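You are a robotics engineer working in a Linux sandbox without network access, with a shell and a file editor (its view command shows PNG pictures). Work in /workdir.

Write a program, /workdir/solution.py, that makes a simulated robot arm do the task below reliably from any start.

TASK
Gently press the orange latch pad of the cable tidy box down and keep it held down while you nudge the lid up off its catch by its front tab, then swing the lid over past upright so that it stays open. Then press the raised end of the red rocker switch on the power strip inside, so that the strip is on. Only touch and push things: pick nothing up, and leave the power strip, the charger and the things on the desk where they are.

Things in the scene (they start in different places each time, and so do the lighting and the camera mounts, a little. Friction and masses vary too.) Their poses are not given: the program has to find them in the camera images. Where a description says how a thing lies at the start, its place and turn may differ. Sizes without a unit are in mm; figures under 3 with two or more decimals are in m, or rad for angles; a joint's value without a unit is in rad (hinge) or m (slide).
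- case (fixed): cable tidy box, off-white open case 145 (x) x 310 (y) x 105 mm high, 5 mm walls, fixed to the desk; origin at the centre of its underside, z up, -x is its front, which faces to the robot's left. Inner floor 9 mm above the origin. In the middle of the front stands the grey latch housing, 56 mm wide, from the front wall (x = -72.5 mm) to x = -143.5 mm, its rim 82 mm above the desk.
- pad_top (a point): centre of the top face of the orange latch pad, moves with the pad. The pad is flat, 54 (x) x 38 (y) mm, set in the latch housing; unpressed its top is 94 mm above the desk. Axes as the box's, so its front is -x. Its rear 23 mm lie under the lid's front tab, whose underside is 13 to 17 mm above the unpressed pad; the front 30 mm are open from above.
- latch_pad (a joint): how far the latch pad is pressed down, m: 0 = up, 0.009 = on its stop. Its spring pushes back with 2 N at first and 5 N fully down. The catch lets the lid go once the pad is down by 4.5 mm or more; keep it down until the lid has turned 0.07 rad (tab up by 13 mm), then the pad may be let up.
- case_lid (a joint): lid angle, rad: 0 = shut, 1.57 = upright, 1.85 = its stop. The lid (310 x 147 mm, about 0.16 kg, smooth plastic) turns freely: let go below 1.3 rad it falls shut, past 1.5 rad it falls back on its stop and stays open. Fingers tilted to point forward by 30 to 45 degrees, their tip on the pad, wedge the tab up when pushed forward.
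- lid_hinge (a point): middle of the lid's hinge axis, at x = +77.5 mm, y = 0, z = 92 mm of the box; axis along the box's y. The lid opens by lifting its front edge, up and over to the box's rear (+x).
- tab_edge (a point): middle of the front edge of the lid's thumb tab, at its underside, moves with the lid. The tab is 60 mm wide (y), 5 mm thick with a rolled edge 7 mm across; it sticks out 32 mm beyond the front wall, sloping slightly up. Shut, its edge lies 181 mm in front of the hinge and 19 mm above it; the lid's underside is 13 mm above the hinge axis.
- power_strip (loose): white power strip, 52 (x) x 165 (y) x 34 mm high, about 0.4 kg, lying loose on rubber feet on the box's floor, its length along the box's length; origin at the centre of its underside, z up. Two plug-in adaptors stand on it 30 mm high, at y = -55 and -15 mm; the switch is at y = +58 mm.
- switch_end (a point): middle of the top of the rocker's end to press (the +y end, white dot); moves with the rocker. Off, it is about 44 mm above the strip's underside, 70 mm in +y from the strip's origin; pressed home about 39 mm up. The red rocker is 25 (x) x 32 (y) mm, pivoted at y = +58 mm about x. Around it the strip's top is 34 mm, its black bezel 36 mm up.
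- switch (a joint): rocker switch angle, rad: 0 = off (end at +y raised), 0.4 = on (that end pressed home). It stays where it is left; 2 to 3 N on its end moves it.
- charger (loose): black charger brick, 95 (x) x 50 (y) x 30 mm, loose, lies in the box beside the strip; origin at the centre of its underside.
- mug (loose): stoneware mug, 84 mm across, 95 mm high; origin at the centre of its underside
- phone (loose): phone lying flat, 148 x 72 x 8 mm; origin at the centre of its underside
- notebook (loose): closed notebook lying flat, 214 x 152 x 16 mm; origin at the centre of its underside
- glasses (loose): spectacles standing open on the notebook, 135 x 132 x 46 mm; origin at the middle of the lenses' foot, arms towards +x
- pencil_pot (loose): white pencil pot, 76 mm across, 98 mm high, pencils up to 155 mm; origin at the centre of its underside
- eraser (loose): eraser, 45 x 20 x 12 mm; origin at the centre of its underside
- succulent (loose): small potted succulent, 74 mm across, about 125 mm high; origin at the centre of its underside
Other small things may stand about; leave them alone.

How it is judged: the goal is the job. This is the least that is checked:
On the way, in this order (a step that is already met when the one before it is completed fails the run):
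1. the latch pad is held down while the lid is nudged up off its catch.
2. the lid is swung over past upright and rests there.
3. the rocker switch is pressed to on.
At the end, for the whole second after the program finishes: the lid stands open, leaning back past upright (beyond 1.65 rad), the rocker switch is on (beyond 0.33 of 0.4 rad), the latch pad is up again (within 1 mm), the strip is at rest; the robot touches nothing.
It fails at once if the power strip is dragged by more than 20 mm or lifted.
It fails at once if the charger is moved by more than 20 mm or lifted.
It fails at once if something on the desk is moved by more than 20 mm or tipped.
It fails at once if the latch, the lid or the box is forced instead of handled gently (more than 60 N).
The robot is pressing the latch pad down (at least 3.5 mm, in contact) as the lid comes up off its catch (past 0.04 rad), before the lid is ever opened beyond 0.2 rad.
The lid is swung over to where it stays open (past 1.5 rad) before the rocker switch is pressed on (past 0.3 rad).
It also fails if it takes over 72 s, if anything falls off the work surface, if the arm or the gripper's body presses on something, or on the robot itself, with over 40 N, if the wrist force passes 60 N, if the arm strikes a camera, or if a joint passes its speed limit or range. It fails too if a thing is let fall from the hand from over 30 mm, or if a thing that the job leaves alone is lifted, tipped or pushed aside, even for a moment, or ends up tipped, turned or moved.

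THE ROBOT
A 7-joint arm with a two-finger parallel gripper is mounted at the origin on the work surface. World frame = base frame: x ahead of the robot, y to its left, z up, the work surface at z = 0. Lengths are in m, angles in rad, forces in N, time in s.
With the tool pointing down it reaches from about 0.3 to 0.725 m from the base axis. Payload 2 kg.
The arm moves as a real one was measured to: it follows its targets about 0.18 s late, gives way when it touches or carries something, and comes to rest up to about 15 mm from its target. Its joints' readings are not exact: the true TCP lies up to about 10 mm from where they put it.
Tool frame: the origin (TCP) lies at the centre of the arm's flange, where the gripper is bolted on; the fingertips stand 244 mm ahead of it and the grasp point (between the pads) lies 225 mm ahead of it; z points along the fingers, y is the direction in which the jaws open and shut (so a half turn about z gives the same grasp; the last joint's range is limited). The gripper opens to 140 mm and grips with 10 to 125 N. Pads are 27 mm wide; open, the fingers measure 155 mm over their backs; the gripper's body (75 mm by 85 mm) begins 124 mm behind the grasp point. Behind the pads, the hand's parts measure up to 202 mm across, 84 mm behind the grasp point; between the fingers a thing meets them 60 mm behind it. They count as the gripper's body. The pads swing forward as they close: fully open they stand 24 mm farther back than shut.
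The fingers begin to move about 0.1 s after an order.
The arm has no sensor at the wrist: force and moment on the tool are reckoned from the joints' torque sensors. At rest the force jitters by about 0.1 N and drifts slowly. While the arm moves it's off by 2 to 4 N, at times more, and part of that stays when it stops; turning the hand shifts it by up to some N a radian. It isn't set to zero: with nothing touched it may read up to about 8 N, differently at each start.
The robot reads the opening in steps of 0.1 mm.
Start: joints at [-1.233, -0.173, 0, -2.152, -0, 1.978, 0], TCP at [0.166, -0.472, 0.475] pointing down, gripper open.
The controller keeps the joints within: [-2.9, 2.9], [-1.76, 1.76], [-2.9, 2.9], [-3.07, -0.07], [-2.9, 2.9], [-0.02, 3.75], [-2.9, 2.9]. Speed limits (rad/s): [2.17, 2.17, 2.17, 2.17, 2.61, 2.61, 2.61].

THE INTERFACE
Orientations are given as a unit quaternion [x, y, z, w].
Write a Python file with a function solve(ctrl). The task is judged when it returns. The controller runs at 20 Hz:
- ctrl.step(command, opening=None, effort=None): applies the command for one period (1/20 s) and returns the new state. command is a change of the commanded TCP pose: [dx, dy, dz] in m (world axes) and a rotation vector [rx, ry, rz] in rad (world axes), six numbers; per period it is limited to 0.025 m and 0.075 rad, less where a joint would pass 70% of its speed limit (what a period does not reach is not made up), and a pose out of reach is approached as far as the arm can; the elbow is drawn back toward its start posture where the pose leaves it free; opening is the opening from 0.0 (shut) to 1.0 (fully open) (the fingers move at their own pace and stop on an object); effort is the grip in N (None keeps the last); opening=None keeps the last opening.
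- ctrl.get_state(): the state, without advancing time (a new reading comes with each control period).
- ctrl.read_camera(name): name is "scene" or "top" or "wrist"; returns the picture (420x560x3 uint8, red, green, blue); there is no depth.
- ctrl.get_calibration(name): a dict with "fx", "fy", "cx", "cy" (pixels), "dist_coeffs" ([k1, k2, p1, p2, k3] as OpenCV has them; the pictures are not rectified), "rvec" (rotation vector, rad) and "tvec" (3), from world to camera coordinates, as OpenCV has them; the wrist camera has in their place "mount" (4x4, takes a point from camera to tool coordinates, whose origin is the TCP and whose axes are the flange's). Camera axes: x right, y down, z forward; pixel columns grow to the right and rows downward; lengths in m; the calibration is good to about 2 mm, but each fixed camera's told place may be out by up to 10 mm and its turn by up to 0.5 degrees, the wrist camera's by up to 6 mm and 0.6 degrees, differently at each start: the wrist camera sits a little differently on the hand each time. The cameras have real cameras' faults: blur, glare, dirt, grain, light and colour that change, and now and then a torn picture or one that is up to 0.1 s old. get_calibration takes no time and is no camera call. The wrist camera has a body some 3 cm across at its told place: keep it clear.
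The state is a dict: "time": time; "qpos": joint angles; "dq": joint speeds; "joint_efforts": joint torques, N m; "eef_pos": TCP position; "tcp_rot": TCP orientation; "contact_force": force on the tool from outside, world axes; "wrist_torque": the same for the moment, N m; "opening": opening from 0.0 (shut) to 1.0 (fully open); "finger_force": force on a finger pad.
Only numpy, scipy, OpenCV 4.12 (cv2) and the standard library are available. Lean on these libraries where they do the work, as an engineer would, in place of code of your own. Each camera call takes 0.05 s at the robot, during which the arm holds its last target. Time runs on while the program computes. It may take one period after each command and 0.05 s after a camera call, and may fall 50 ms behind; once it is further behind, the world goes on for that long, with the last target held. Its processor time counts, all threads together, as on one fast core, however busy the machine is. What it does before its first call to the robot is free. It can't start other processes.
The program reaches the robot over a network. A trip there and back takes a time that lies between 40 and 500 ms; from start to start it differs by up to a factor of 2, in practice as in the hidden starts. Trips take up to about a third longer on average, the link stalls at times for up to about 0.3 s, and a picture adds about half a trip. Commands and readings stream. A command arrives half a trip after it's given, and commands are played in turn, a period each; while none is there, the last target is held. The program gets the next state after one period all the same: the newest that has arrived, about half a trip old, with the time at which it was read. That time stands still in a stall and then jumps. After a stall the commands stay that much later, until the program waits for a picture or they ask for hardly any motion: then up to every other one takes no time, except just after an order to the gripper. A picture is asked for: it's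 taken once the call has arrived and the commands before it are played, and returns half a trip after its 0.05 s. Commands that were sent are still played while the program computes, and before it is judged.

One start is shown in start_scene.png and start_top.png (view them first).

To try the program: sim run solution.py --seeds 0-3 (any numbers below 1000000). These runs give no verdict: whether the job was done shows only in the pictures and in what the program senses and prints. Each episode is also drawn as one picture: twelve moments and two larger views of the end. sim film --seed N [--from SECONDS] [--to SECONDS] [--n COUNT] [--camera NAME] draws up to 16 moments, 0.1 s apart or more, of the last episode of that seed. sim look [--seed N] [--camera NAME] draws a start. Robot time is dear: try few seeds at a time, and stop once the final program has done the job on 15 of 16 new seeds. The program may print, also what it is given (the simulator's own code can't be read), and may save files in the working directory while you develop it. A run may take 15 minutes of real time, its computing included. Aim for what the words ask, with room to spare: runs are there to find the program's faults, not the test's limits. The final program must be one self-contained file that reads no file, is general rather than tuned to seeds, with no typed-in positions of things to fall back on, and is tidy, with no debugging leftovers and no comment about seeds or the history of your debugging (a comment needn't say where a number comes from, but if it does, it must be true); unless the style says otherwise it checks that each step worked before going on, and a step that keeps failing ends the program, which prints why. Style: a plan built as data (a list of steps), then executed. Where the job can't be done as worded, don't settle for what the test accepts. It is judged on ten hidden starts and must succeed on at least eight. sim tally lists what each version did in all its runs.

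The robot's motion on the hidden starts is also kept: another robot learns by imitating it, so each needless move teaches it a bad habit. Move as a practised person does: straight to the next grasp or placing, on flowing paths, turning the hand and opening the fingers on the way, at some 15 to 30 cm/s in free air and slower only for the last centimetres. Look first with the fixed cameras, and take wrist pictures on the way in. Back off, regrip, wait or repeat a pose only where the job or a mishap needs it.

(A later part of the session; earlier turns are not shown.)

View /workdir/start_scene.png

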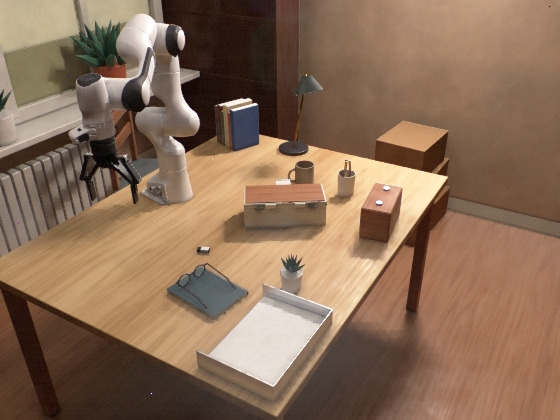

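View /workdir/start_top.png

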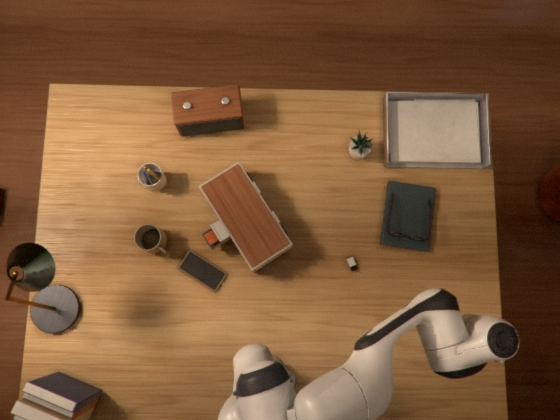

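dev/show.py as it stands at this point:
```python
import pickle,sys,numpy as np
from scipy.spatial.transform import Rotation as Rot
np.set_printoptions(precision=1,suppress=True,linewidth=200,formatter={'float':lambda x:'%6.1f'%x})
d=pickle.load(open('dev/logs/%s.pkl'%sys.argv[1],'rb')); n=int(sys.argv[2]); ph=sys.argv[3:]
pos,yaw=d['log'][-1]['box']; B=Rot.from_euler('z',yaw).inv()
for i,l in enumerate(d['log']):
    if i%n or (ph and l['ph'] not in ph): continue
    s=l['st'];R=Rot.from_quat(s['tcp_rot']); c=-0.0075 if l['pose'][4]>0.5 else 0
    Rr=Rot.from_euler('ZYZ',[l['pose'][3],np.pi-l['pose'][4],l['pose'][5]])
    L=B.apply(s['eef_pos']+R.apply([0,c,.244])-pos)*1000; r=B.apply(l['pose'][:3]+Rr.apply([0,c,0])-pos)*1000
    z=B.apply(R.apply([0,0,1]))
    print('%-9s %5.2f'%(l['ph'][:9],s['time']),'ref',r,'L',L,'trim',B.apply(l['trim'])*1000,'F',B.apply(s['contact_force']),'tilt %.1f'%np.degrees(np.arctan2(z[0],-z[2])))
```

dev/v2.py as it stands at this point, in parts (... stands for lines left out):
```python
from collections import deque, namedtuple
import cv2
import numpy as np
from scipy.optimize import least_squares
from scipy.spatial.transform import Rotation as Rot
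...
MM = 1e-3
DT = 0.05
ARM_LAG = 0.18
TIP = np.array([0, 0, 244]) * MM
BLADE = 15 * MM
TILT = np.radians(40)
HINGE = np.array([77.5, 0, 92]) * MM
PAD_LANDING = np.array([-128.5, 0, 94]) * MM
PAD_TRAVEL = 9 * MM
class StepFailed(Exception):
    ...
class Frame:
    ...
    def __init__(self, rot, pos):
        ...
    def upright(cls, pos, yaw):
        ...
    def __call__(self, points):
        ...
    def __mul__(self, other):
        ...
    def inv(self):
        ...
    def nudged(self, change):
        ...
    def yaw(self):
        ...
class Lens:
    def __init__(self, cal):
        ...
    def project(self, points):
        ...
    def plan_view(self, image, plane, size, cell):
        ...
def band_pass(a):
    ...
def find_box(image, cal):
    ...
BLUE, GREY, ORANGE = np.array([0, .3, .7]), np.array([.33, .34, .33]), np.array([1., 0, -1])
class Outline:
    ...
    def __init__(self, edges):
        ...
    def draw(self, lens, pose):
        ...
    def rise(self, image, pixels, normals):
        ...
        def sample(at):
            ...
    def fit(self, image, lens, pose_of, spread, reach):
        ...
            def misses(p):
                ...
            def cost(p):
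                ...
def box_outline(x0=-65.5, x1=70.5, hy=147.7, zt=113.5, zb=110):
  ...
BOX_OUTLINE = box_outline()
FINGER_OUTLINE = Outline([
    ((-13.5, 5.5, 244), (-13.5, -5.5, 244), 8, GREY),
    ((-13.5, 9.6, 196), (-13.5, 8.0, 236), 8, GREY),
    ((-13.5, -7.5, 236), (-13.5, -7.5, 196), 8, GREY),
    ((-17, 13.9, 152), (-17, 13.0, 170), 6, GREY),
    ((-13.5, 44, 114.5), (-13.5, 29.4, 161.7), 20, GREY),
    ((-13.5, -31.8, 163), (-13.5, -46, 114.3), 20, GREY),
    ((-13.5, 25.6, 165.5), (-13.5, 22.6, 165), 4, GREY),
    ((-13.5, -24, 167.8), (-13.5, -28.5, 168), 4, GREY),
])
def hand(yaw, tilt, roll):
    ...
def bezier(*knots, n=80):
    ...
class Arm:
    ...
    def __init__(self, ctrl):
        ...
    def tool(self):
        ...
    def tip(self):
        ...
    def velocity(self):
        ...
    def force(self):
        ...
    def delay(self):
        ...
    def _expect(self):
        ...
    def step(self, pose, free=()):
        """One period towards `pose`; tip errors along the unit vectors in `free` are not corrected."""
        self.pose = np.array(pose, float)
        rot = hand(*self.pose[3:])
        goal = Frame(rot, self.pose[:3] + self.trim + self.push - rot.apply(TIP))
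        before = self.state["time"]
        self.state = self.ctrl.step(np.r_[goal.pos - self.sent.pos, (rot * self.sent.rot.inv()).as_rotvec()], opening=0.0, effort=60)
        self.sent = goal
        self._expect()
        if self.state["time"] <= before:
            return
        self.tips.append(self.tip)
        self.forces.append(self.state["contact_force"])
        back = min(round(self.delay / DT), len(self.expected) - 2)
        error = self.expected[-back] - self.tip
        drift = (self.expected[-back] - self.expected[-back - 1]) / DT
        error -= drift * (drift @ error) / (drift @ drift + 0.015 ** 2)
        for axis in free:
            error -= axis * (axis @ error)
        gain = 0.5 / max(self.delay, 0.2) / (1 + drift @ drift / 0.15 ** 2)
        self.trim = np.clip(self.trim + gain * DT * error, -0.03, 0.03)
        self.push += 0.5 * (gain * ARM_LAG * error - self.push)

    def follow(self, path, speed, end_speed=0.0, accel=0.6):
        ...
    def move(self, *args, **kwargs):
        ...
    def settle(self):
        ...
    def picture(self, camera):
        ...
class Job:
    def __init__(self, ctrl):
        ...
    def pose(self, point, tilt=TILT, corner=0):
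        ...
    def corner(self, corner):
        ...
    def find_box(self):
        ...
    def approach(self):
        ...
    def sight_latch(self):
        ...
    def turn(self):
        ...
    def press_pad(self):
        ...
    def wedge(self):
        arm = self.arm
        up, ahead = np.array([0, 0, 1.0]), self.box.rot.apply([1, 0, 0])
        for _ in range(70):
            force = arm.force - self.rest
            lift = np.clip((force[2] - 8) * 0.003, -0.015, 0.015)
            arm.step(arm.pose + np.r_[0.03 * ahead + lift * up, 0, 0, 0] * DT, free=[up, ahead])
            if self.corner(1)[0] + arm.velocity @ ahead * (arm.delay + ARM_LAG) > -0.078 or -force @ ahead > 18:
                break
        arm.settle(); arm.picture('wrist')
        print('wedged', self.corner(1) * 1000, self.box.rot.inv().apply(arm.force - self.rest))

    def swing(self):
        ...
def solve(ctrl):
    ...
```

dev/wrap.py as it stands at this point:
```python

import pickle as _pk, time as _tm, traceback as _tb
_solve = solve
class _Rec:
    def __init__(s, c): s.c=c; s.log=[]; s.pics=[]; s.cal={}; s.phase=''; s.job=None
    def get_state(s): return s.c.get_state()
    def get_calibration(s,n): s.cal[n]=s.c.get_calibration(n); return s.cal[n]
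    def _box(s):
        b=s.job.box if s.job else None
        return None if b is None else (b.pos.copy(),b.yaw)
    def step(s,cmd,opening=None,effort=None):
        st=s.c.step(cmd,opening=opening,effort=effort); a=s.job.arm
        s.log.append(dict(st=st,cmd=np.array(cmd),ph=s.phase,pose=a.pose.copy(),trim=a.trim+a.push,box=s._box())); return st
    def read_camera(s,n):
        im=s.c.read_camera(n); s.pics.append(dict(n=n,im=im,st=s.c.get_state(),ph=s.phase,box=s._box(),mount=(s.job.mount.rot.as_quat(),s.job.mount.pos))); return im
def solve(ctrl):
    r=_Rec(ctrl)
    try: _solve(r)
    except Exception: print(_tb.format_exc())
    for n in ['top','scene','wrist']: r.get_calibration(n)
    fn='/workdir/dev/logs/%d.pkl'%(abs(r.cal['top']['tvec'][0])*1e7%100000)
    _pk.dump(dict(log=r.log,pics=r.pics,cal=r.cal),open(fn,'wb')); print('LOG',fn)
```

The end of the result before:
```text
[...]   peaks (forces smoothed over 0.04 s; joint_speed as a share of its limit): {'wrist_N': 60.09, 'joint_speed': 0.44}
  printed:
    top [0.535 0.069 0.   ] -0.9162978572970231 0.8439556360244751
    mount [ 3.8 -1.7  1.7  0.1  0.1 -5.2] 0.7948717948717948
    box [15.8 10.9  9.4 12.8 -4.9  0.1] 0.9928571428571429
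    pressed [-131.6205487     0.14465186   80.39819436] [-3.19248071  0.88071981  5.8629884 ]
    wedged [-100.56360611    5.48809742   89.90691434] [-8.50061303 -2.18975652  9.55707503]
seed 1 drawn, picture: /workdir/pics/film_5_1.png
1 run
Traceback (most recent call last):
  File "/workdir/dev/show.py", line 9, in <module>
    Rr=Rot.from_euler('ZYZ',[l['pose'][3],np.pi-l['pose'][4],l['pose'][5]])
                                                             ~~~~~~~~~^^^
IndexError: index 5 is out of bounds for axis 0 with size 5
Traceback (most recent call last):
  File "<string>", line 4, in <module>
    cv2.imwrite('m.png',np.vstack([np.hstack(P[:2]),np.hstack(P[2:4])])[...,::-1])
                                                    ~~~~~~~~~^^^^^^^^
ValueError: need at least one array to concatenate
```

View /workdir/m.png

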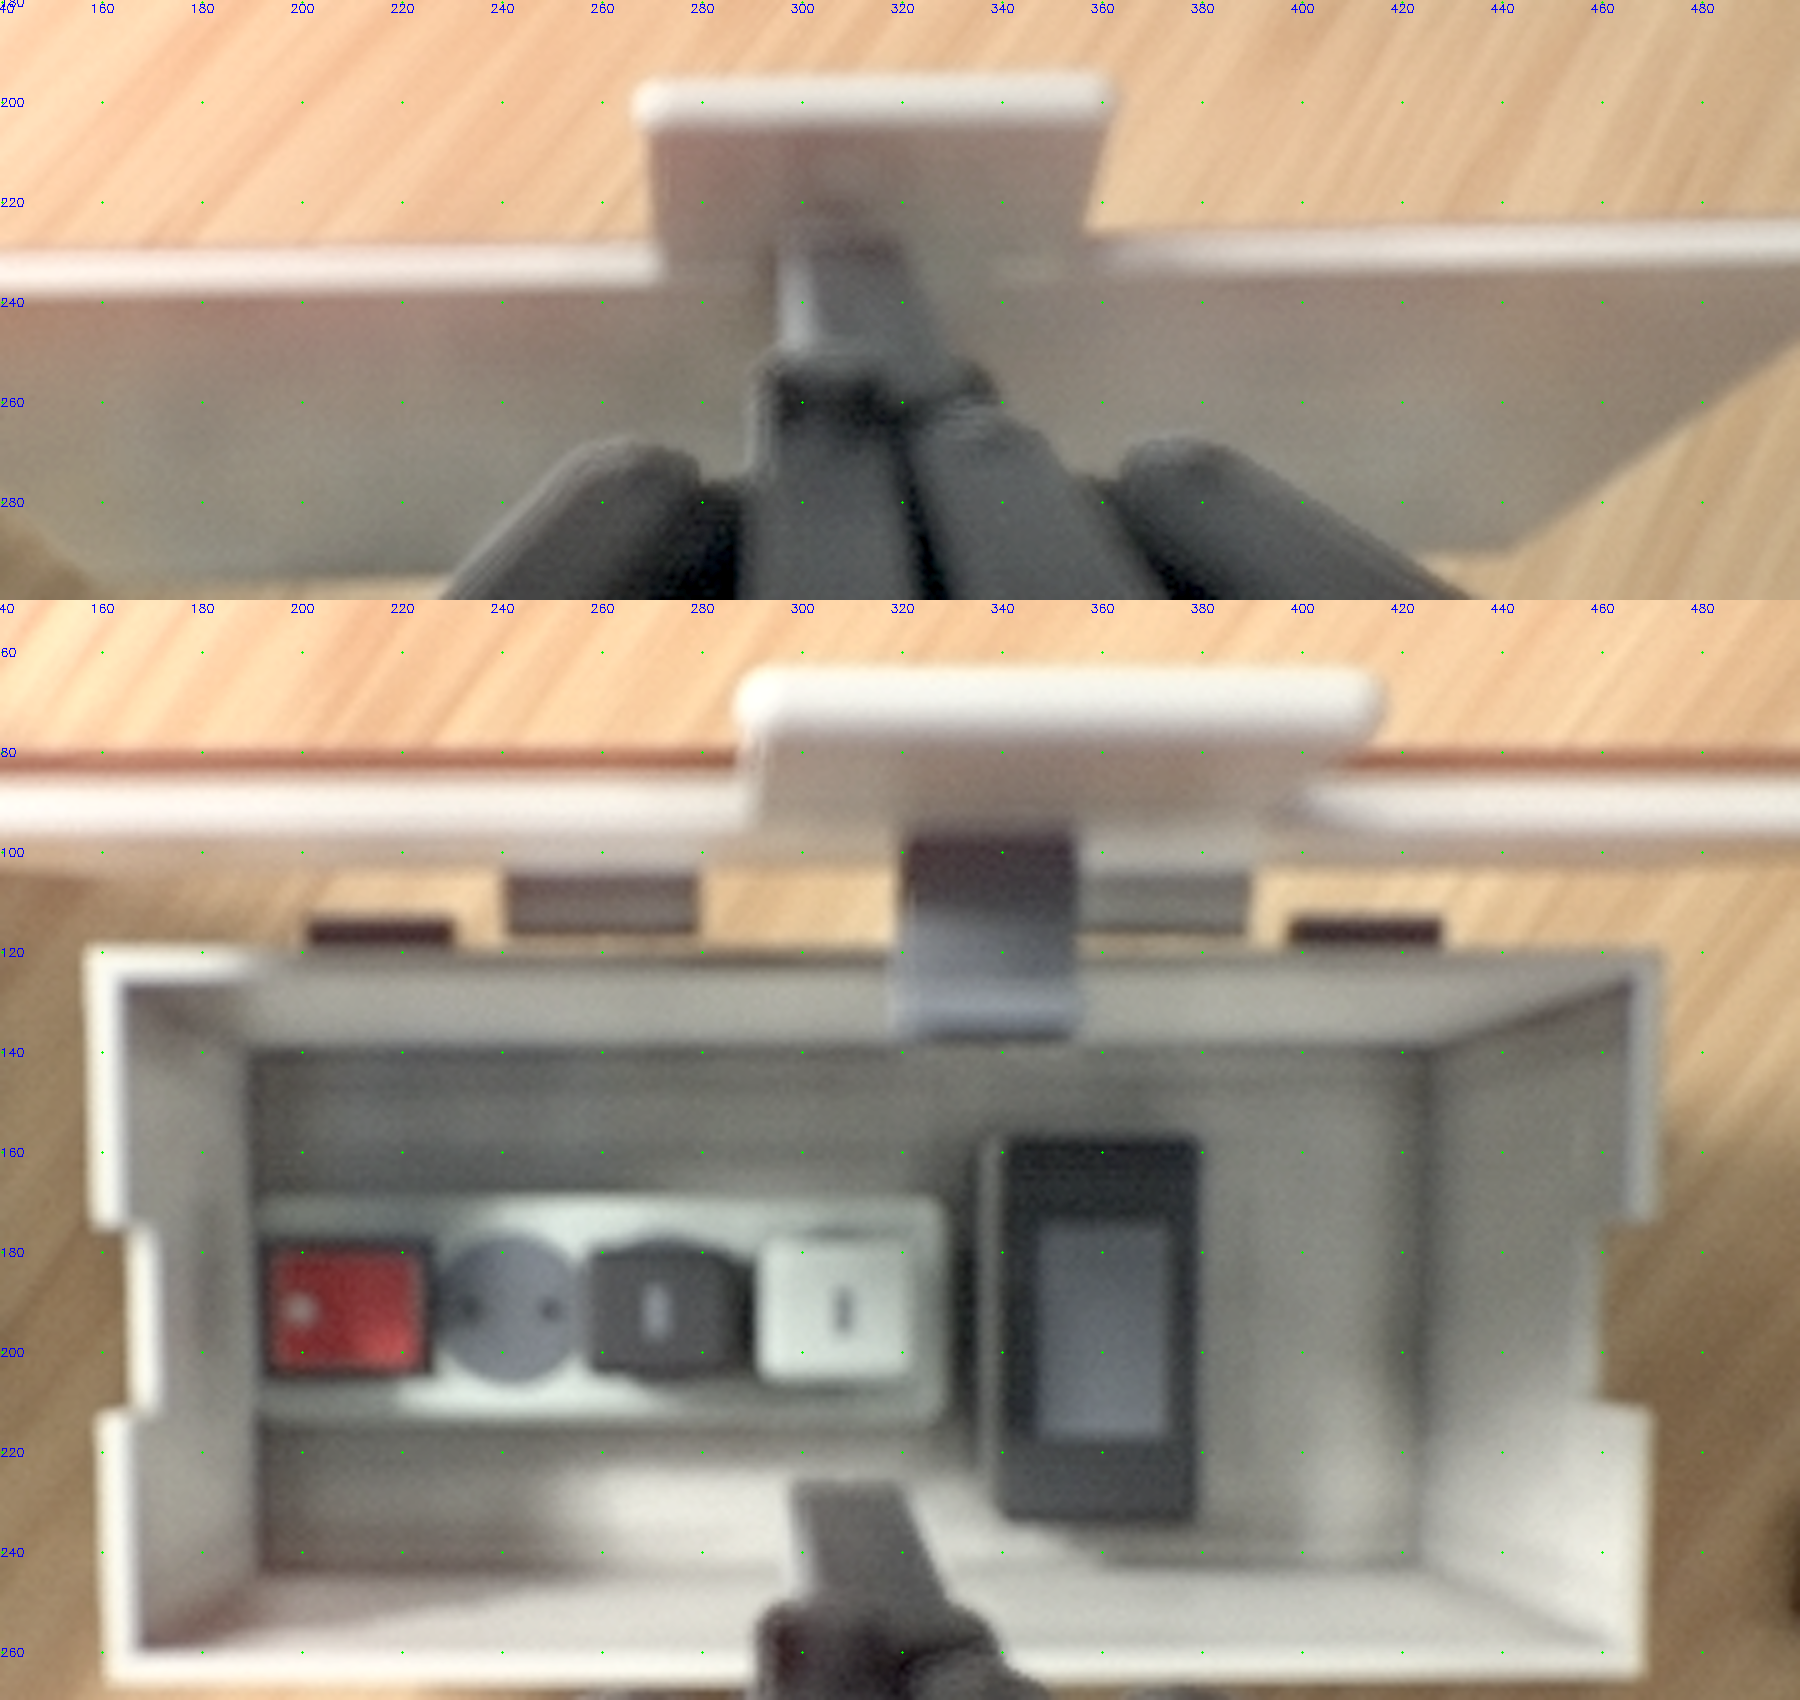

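```bash
cd /workdir; sim film --seed 1 --from 9.6 --to 14.1 --n 16 --camera wrist
```

View /workdir/pics/film_5_1.png

```text
picture: /workdir/pics/part_3_1.png
```

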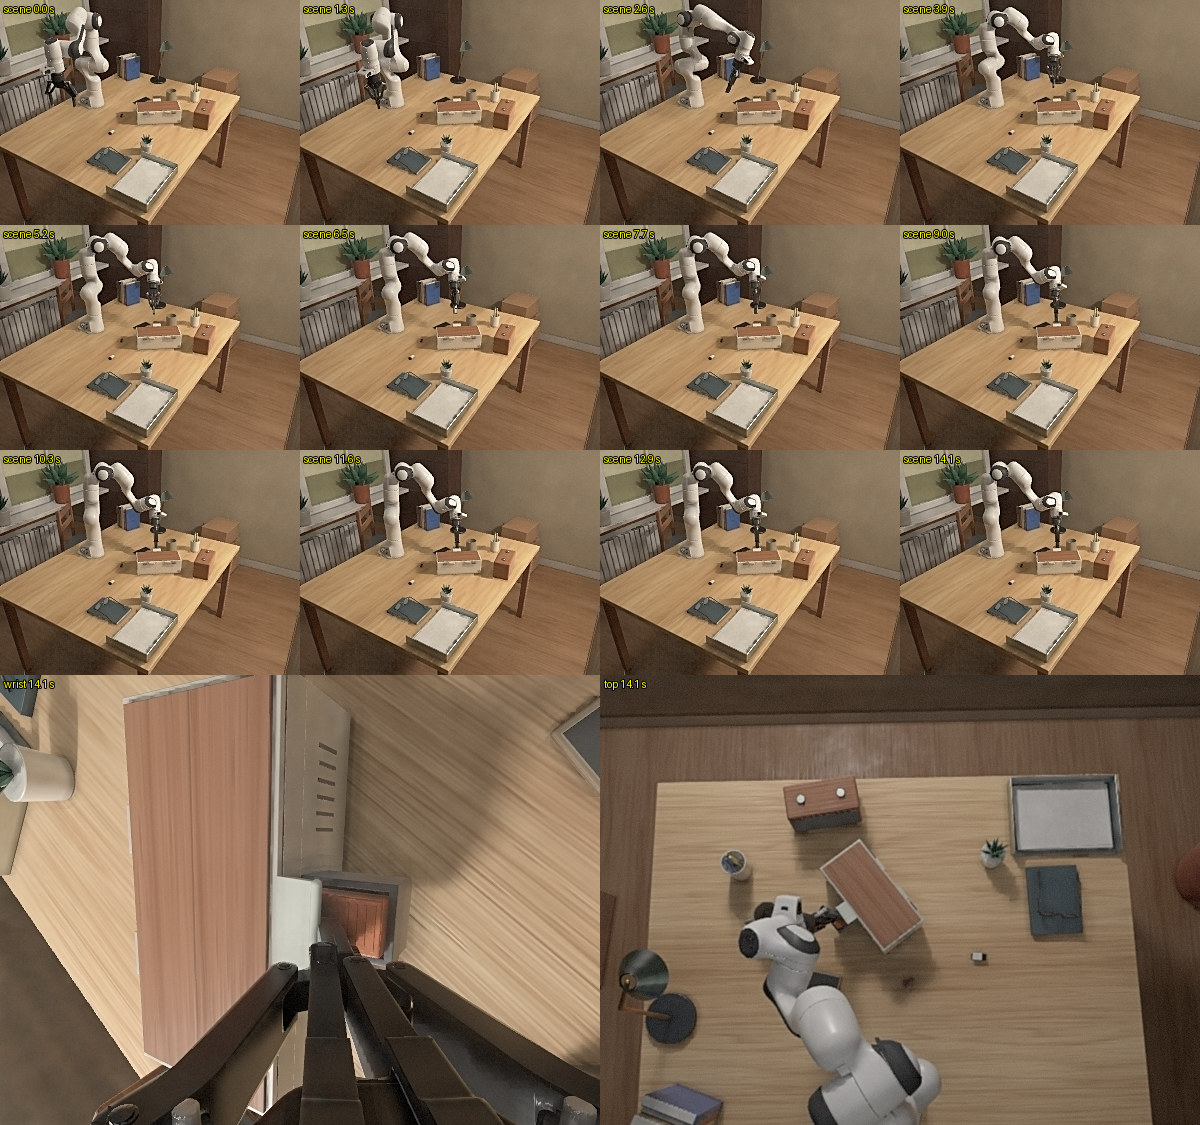

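View /workdir/pics/part_3_1.png

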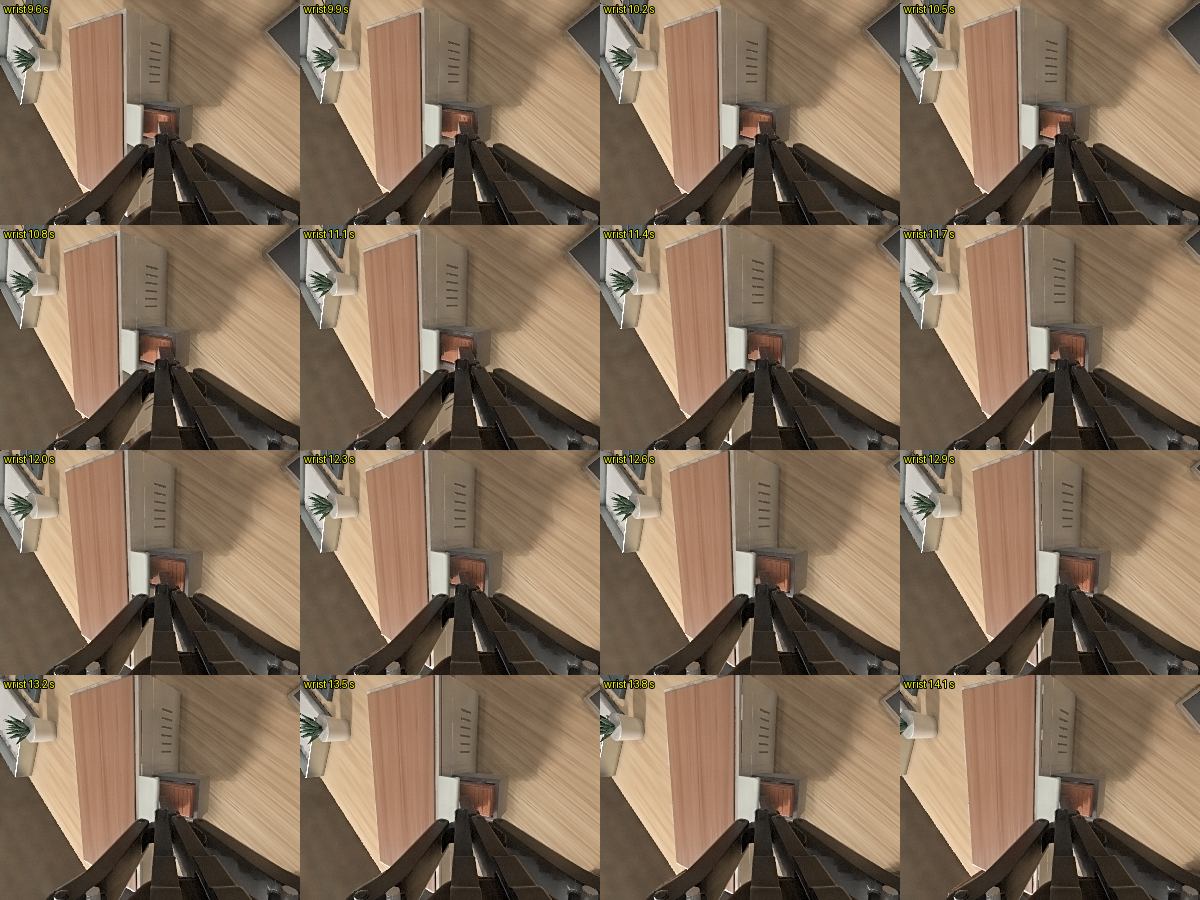

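```bash
cd /workdir; python3 - <<'E'
s=open('dev/v2.py').read()
s=s.replace("self.corner(1)[0] + arm.velocity @ ahead * (arm.delay + ARM_LAG) > -0.078 or -force @ ahead > 18","self.corner(1)[0] > -0.076 or -force @ ahead > 16")
s=s.replace("range(70)","range(100)").replace("(force[2] - 8)","(force[2] - 7)")
s=s.replace("        self.tips.append(self.tip)\n","        self.tips.append(self.tip)\n        if np.linalg.norm(self.state['contact_force'])>35: raise StepFailed('force')\n")
open('dev/v2.py','w').write(s)
s=open('dev/wrap.py').read()
s=s.replace("except Exception:","except BaseException:").replace("    for n in ['top','scene','wrist']: r.get_calibration(n)\n","").replace("    r=_Rec(ctrl)\n","    r=_Rec(ctrl)\n    for n in ['top','scene','wrist']: r.get_calibration(n)\n")
open('dev/wrap.py','w').write(s)
E
cat dev/v2.py dev/wrap.py > dev/run.py; sim run dev/run.py --seeds 1;  python3 dev/show.py 31049 2 press_pad wedge swing | tail -75; python3 -c "
import pickle,cv2,numpy as np
d=pickle.load(open('dev/logs/31049.pkl','rb'));P=[cv2.resize(p['im'],None,fx=1.6,fy=1.6,interpolation=2) for p in d['pics'][2:] if p['n']=='wrist']
P+=[P[0]*0]*4
cv2.imwrite('m.png',np.vstack([np.hstack(P[:2]),np.hstack(P[2:4])])[...,::-1])"
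```

View /workdir/m.png

```text
seed 1: ran (21.68 s, 0.13 s of it while the program computed)
  peaks (forces smoothed over 0.04 s; joint_speed as a share of its limit): {'wrist_N': 22.18, 'joint_speed': 0.44}
  printed:
    top [0.535 0.069 0.   ] -0.9162978572970231 0.8439556360244751
    mount [ 3.8 -1.7  1.7  0.1  0.1 -5.2] 0.7948717948717948
    box [15.8 10.9  9.4 12.8 -4.9  0.1] 0.9928571428571429
    pressed [-131.64861202    0.17065113   80.40417908] [-3.36037525  0.72781747  5.88819538]
    wedged [-85.60853757   3.99905792  89.92670525] [-18.22288566  -1.77856958  11.41614141]
    LOG /workdir/dev/logs/31049.pkl
seed 1 drawn, picture: /workdir/pics/film_6_1.png
1 run
press_pad  8.25 ref [-140.7   -0.0  110.9] L [-153.6   -0.2  126.6] trim [  -4.9    0.7   -0.4] F [  -5.4    1.5   -2.2] tilt 39.3
press_pad  8.35 ref [-138.5   -0.0  108.4] L [-152.4   -0.2  121.4] trim [  -4.0    0.8    0.3] F [  -3.8    0.6   -2.4] tilt 39.3
press_pad  8.45 ref [-136.5   -0.0  106.0] L [-150.6   -0.1  117.3] trim [  -2.8    0.8    1.1] F [  -4.3    2.4   -3.3] tilt 39.3
press_pad  8.54 ref [-134.9   -0.0  103.6] L [-148.2    0.0  114.5] trim [  -1.8    0.8    1.8] F [  -3.9    1.8   -2.4] tilt 39.3
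press_pad  8.65 ref [-133.3   -0.0  101.2] L [-144.9    0.3  112.1] trim [  -1.1    0.7    2.1] F [  -3.7    1.7   -2.4] tilt 39.3
press_pad  8.75 ref [-131.7    0.0   98.8] L [-141.6    0.4  110.5] trim [  -0.8    0.6    2.0] F [  -4.6    2.7   -2.3] tilt 39.3
press_pad  8.85 ref [-130.1   -0.0   96.4] L [-138.4    0.6  109.1] trim [  -0.9    0.4    1.6] F [  -4.4    2.1   -1.2] tilt 39.3
press_pad  8.94 ref [-128.5   -0.0   94.0] L [-136.0    0.6  107.7] trim [  -1.4    0.2    0.9] F [  -3.8    1.9   -3.1] tilt 39.3
press_pad  9.05 ref [-128.5   -0.0   91.5] L [-133.7    0.5  105.5] trim [  -1.9    0.1    0.8] F [  -3.4    3.1   -2.1] tilt 39.4
press_pad  9.15 ref [-128.5   -0.0   89.0] L [-132.1    0.3  102.9] trim [  -2.3    0.0    1.1] F [  -2.3    1.8   -0.8] tilt 39.4
press_pad  9.25 ref [-128.5   -0.0   86.5] L [-130.9    0.1   99.9] trim [  -2.4    0.0    1.1] F [  -4.2    2.6   -2.2] tilt 39.4
press_pad  9.34 ref [-128.5   -0.0   84.0] L [-130.5   -0.2   97.1] trim [  -2.2    0.1    1.1] F [  -4.2    2.2   -1.5] tilt 39.4
press_pad  9.45 ref [-128.5   -0.0   81.5] L [-130.9   -0.4   94.1] trim [  -1.8    0.3    1.1] F [  -2.5    2.1   -2.0] tilt 39.4
press_pad  9.55 ref [-128.5   -0.0   79.0] L [-131.4   -0.3   91.8] trim [  -1.1    0.4    1.1] F [  -4.1    3.0   -1.7] tilt 39.4
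press_pad  9.65 ref [-128.5   -0.0   76.5] L [-131.5   -0.2   89.7] trim [  -0.2    0.5    1.1] F [  -4.2    2.1    0.9] tilt 39.4
press_pad  9.75 ref [-128.5   -0.0   74.0] L [-131.5   -0.1   88.7] trim [   0.5    0.4    1.1] F [  -5.6    1.5    1.7] tilt 39.5
press_pad  9.85 ref [-128.5   -0.0   71.5] L [-131.5   -0.1   87.7] trim [   1.2    0.5    1.1] F [  -5.8   -0.1    0.8] tilt 39.6
press_pad  9.95 ref [-128.5   -0.0   69.0] L [-131.5   -0.1   86.2] trim [   1.9    0.5    1.1] F [  -5.7   -0.2    0.2] tilt 39.6
press_pad 10.05 ref [-128.5   -0.0   66.5] L [-131.5   -0.1   84.4] trim [   2.5    0.5    1.1] F [  -5.6    1.1    2.0] tilt 39.6
press_pad 10.15 ref [-128.5   -0.0   64.0] L [-131.5   -0.0   82.5] trim [   3.2    0.5    1.1] F [  -5.9    1.1    3.2] tilt 39.6
press_pad 10.25 ref [-128.5   -0.0   61.5] L [-131.5   -0.0   80.7] trim [   3.9    0.5    1.1] F [  -7.1   -0.1    2.2] tilt 39.6
wedge     10.35 ref [-127.0   -0.0   60.1] L [-131.6    0.1   80.4] trim [   4.6    0.4    1.1] F [  -8.5   -2.5    7.8] tilt 39.7
wedge     10.45 ref [-124.0   -0.0   60.5] L [-131.6    0.1   80.3] trim [   3.7    0.4    1.1] F [  -9.0   -1.8    8.7] tilt 39.8
wedge     10.54 ref [-121.0   -0.0   61.5] L [-131.6    0.1   80.3] trim [   3.4    0.4    1.1] F [ -10.0   -1.6    8.7] tilt 39.9
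wedge     10.65 ref [-118.0   -0.0   62.8] L [-131.5    0.1   80.3] trim [   3.4    0.4    1.1] F [ -11.0   -1.6    9.2] tilt 40.0
wedge     10.75 ref [-115.0   -0.0   64.0] L [-131.3    0.1   80.3] trim [   3.4    0.3    1.1] F [ -12.2   -2.6   10.0] tilt 40.0
wedge     10.85 ref [-112.0   -0.0   65.5] L [-131.2    0.2   80.3] trim [   3.4    0.3    1.1] F [ -14.2   -2.9   11.2] tilt 40.0
wedge     10.95 ref [-109.0   -0.0   67.0] L [-130.7    0.4   80.2] trim [   3.4    0.2    1.1] F [ -14.9   -3.2   11.5] tilt 40.0
wedge     11.05 ref [-106.0   -0.0   68.5] L [-129.9    0.9   80.2] trim [   3.4    0.0    1.1] F [ -15.0   -1.9   11.0] tilt 39.9
wedge     11.14 ref [-103.0   -0.0   70.0] L [-128.1    1.7   80.3] trim [   3.4   -0.4    1.1] F [ -13.6   -2.5    8.8] tilt 39.8
wedge     11.25 ref [-100.0   -0.0   71.3] L [-124.5    3.3   80.5] trim [   3.4   -1.2    1.1] F [ -11.7   -1.1    5.7] tilt 39.7
wedge     11.35 ref [ -97.0   -0.0   71.9] L [-118.6    4.7   80.8] trim [   3.4   -2.6    1.1] F [  -7.7    2.4    1.1] tilt 39.8
wedge     11.45 ref [ -94.0   -0.0   71.1] L [-112.5    5.4   81.0] trim [   3.4   -4.1    1.1] F [  -7.4    1.8    2.7] tilt 39.8
wedge     11.55 ref [ -91.0   -0.0   70.4] L [-108.9    5.7   80.8] trim [   3.4   -5.5    1.1] F [  -8.9    2.7    2.4] tilt 39.7
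wedge     11.65 ref [ -88.0   -0.0   69.6] L [-106.8    5.8   80.6] trim [   3.4   -6.8    1.1] F [ -10.5    0.5    4.8] tilt 39.7
wedge     11.75 ref [ -85.0   -0.0   69.2] L [-106.6    5.8   80.6] trim [   3.4   -8.1    1.1] F [ -12.4   -0.1    5.6] tilt 39.7
wedge     11.83 ref [ -82.0   -0.0   69.5] L [-106.6    5.7   80.5] trim [   3.4   -9.4    1.1] F [ -13.2   -1.2    7.0] tilt 39.7
wedge     11.95 ref [ -79.0   -0.0   70.0] L [-106.4    5.7   80.5] trim [   3.4  -10.6    1.1] F [ -14.4   -1.1    7.9] tilt 39.7
wedge     12.05 ref [ -76.0   -0.0   70.8] L [-106.4    5.6   80.5] trim [   3.4  -11.8    1.1] F [ -15.4   -1.3    9.0] tilt 39.6
wedge     12.15 ref [ -73.0   -0.0   71.6] L [-102.3    5.1   80.7] trim [   3.4  -12.9    1.1] F [  -8.9    3.1    2.9] tilt 39.7
wedge     12.25 ref [ -70.0   -0.0   71.6] L [ -97.9    4.6   80.5] trim [   3.4  -13.8    1.1] F [ -15.4    1.2    7.2] tilt 39.7
wedge     12.35 ref [ -67.0   -0.0   72.5] L [ -97.8    4.7   80.5] trim [   3.4  -14.6    1.1] F [ -14.6    0.8    6.9] tilt 39.5
wedge     12.45 ref [ -64.0   -0.0   73.5] L [ -97.8    4.7   80.5] trim [   3.4  -15.6    1.1] F [ -16.9    0.3    8.3] tilt 39.4
wedge     12.54 ref [ -61.0   -0.0   74.6] L [ -97.7    4.6   80.5] trim [   3.4  -16.5    1.1] F [ -18.8    0.3    9.1] tilt 39.2
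wedge     12.65 ref [ -58.0   -0.0   75.9] L [ -97.7    4.6   80.5] trim [   3.4  -17.5    1.1] F [ -21.2    0.7    9.7] tilt 39.0
wedge     12.73 ref [ -55.0   -0.0   77.4] L [ -97.6    4.5   80.6] trim [   3.4  -18.5    1.1] F [ -22.2    0.1    9.9] tilt 38.9
swing     13.17 ref [ -96.7    3.8   81.7] L [ -97.4    4.3   80.7] trim [   6.8  -19.4   -3.4] F [ -23.2    0.4    7.4] tilt 38.0
swing     13.27 ref [ -95.0    2.8   86.1] L [ -97.5    4.3   80.7] trim [   5.1  -18.1   -1.2] F [ -23.5    0.8    7.5] tilt 37.9
swing     13.37 ref [ -93.3    1.8   91.8] L [ -97.5    4.4   80.7] trim [   4.8  -17.8   -0.6] F [ -22.5    1.1    7.7] tilt 37.9
swing     13.47 ref [ -91.8    1.0   98.3] L [ -98.0    4.1   80.8] trim [   5.0  -17.8   -0.2] F [ -11.0    6.9    3.0] tilt 38.0
swing     13.57 ref [ -90.6    0.5  105.4] L [ -97.8    4.2   81.6] trim [   5.3  -17.8   -0.1] F [ -11.8    5.1    1.6] tilt 38.0
swing     13.67 ref [ -89.7    0.1  113.4] L [ -97.2    4.3   84.4] trim [   5.6  -18.0   -0.0] F [ -13.6    4.6    1.1] tilt 38.2
swing     13.76 ref [ -89.0   -0.0  122.0] L [ -96.4    4.4   87.9] trim [   6.1  -18.5   -0.1] F [ -14.8    3.8   -3.8] tilt 38.4
swing     13.86 ref [ -86.5    0.0  130.7] L [ -95.8    4.2   91.5] trim [   6.6  -19.1   -0.1] F [ -15.5    3.5   -3.1] tilt 38.5
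swing     13.97 ref [ -83.5    0.0  139.4] L [ -94.4    4.1   98.7] trim [   7.2  -19.7   -0.1] F [ -14.3    4.9   -1.7] tilt 38.6
swing     14.05 ref [ -79.8    0.0  148.2] L [ -90.9    3.0  106.9] trim [   7.1  -20.4   -0.0] F [  -8.6    4.5   -1.2] tilt 39.0
swing     14.17 ref [ -75.5   -0.0  157.0] L [ -84.8    1.2  119.3] trim [   5.9  -20.3    0.3] F [ -11.0    6.6   -0.5] tilt 39.4
swing     14.27 ref [ -70.5    0.0  165.8] L [ -80.2    0.8  130.1] trim [   4.6  -20.2    0.7] F [  -9.9    5.4   -2.3] tilt 39.6
swing     14.37 ref [ -64.9    0.0  174.4] L [ -75.0    0.3  140.6] trim [   3.3  -20.1    1.3] F [  -9.7    5.8   -1.6] tilt 39.8
swing     14.46 ref [ -58.5    0.0  182.8] L [ -69.7   -0.8  149.7] trim [   2.0  -19.9    1.9] F [  -7.4    5.1   -2.5] tilt 40.0
swing     14.57 ref [ -51.4    0.0  191.1] L [ -63.2   -3.2  159.6] trim [   0.8  -19.4    2.7] F [  -5.9    4.8   -2.4] tilt 40.2
swing     14.67 ref [ -43.5    0.0  199.0] L [ -56.9   -6.1  168.0] trim [  -0.5  -18.1    3.6] F [  -5.6    3.7   -2.4] tilt 40.4
swing     14.77 ref [ -34.9   -0.0  206.5] L [ -50.1   -8.8  176.1] trim [  -1.8  -16.2    4.6] F [  -5.9    1.9   -3.5] tilt 40.5
swing     14.87 ref [ -25.5    0.0  213.6] L [ -43.1  -11.0  184.3] trim [  -2.9  -14.0    5.7] F [  -5.3    2.7   -4.1] tilt 40.5
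swing     14.96 ref [ -15.3    0.0  220.1] L [ -36.1  -12.3  191.7] trim [  -3.8  -11.7    6.7] F [  -3.1    1.9   -3.5] tilt 40.6
swing     15.07 ref [  -4.4    0.0  226.0] L [ -27.7  -12.8  200.1] trim [  -4.4   -9.6    7.6] F [  -3.1    1.9   -3.5] tilt 40.6
swing     15.17 ref [   7.3    0.0  231.2] L [ -19.4  -12.5  207.9] trim [  -4.9   -7.6    8.4] F [  -3.8    1.9   -3.8] tilt 40.6
swing     15.26 ref [  19.7    0.0  235.5] L [ -11.3  -11.5  215.0] trim [  -5.0   -6.0    8.9] F [  -4.2    2.4   -4.6] tilt 40.6
swing     15.37 ref [  32.7    0.0  238.8] L [  -0.8   -9.8  223.5] trim [  -4.9   -4.7    9.0] F [  -4.5    2.3   -1.2] tilt 40.6
swing     15.47 ref [  46.3    0.0  241.1] L [   9.9   -9.2  231.4] trim [  -4.7   -3.8    8.6] F [  -4.0    0.9   -4.3] tilt 40.7
swing     15.57 ref [  59.5    0.0  242.2] L [  21.5   -9.6  239.0] trim [  -4.2   -2.7    7.7] F [  -4.7    2.7   -3.8] tilt 40.8
swing     15.67 ref [  70.0    0.0  242.3] L [  33.6  -10.9  245.6] trim [  -3.8   -1.3    6.1] F [  -4.6    2.7   -1.0] tilt 40.9
swing     15.77 ref [  77.5    0.0  241.9] L [  46.2  -11.5  250.0] trim [  -3.4    0.4    4.1] F [  -5.1    2.4   -3.7] tilt 40.9
swing     15.87 ref [  81.4    0.0  241.6] L [  59.1  -11.7  251.5] trim [  -3.2    2.3    2.0] F [  -3.4    0.9   -1.4] tilt 40.8
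swing     15.97 ref [  83.4   -0.0  241.4] L [  70.8  -11.1  250.8] trim [  -3.2    4.4    0.0] F [  -3.4    1.1   -1.6] tilt 40.6
```

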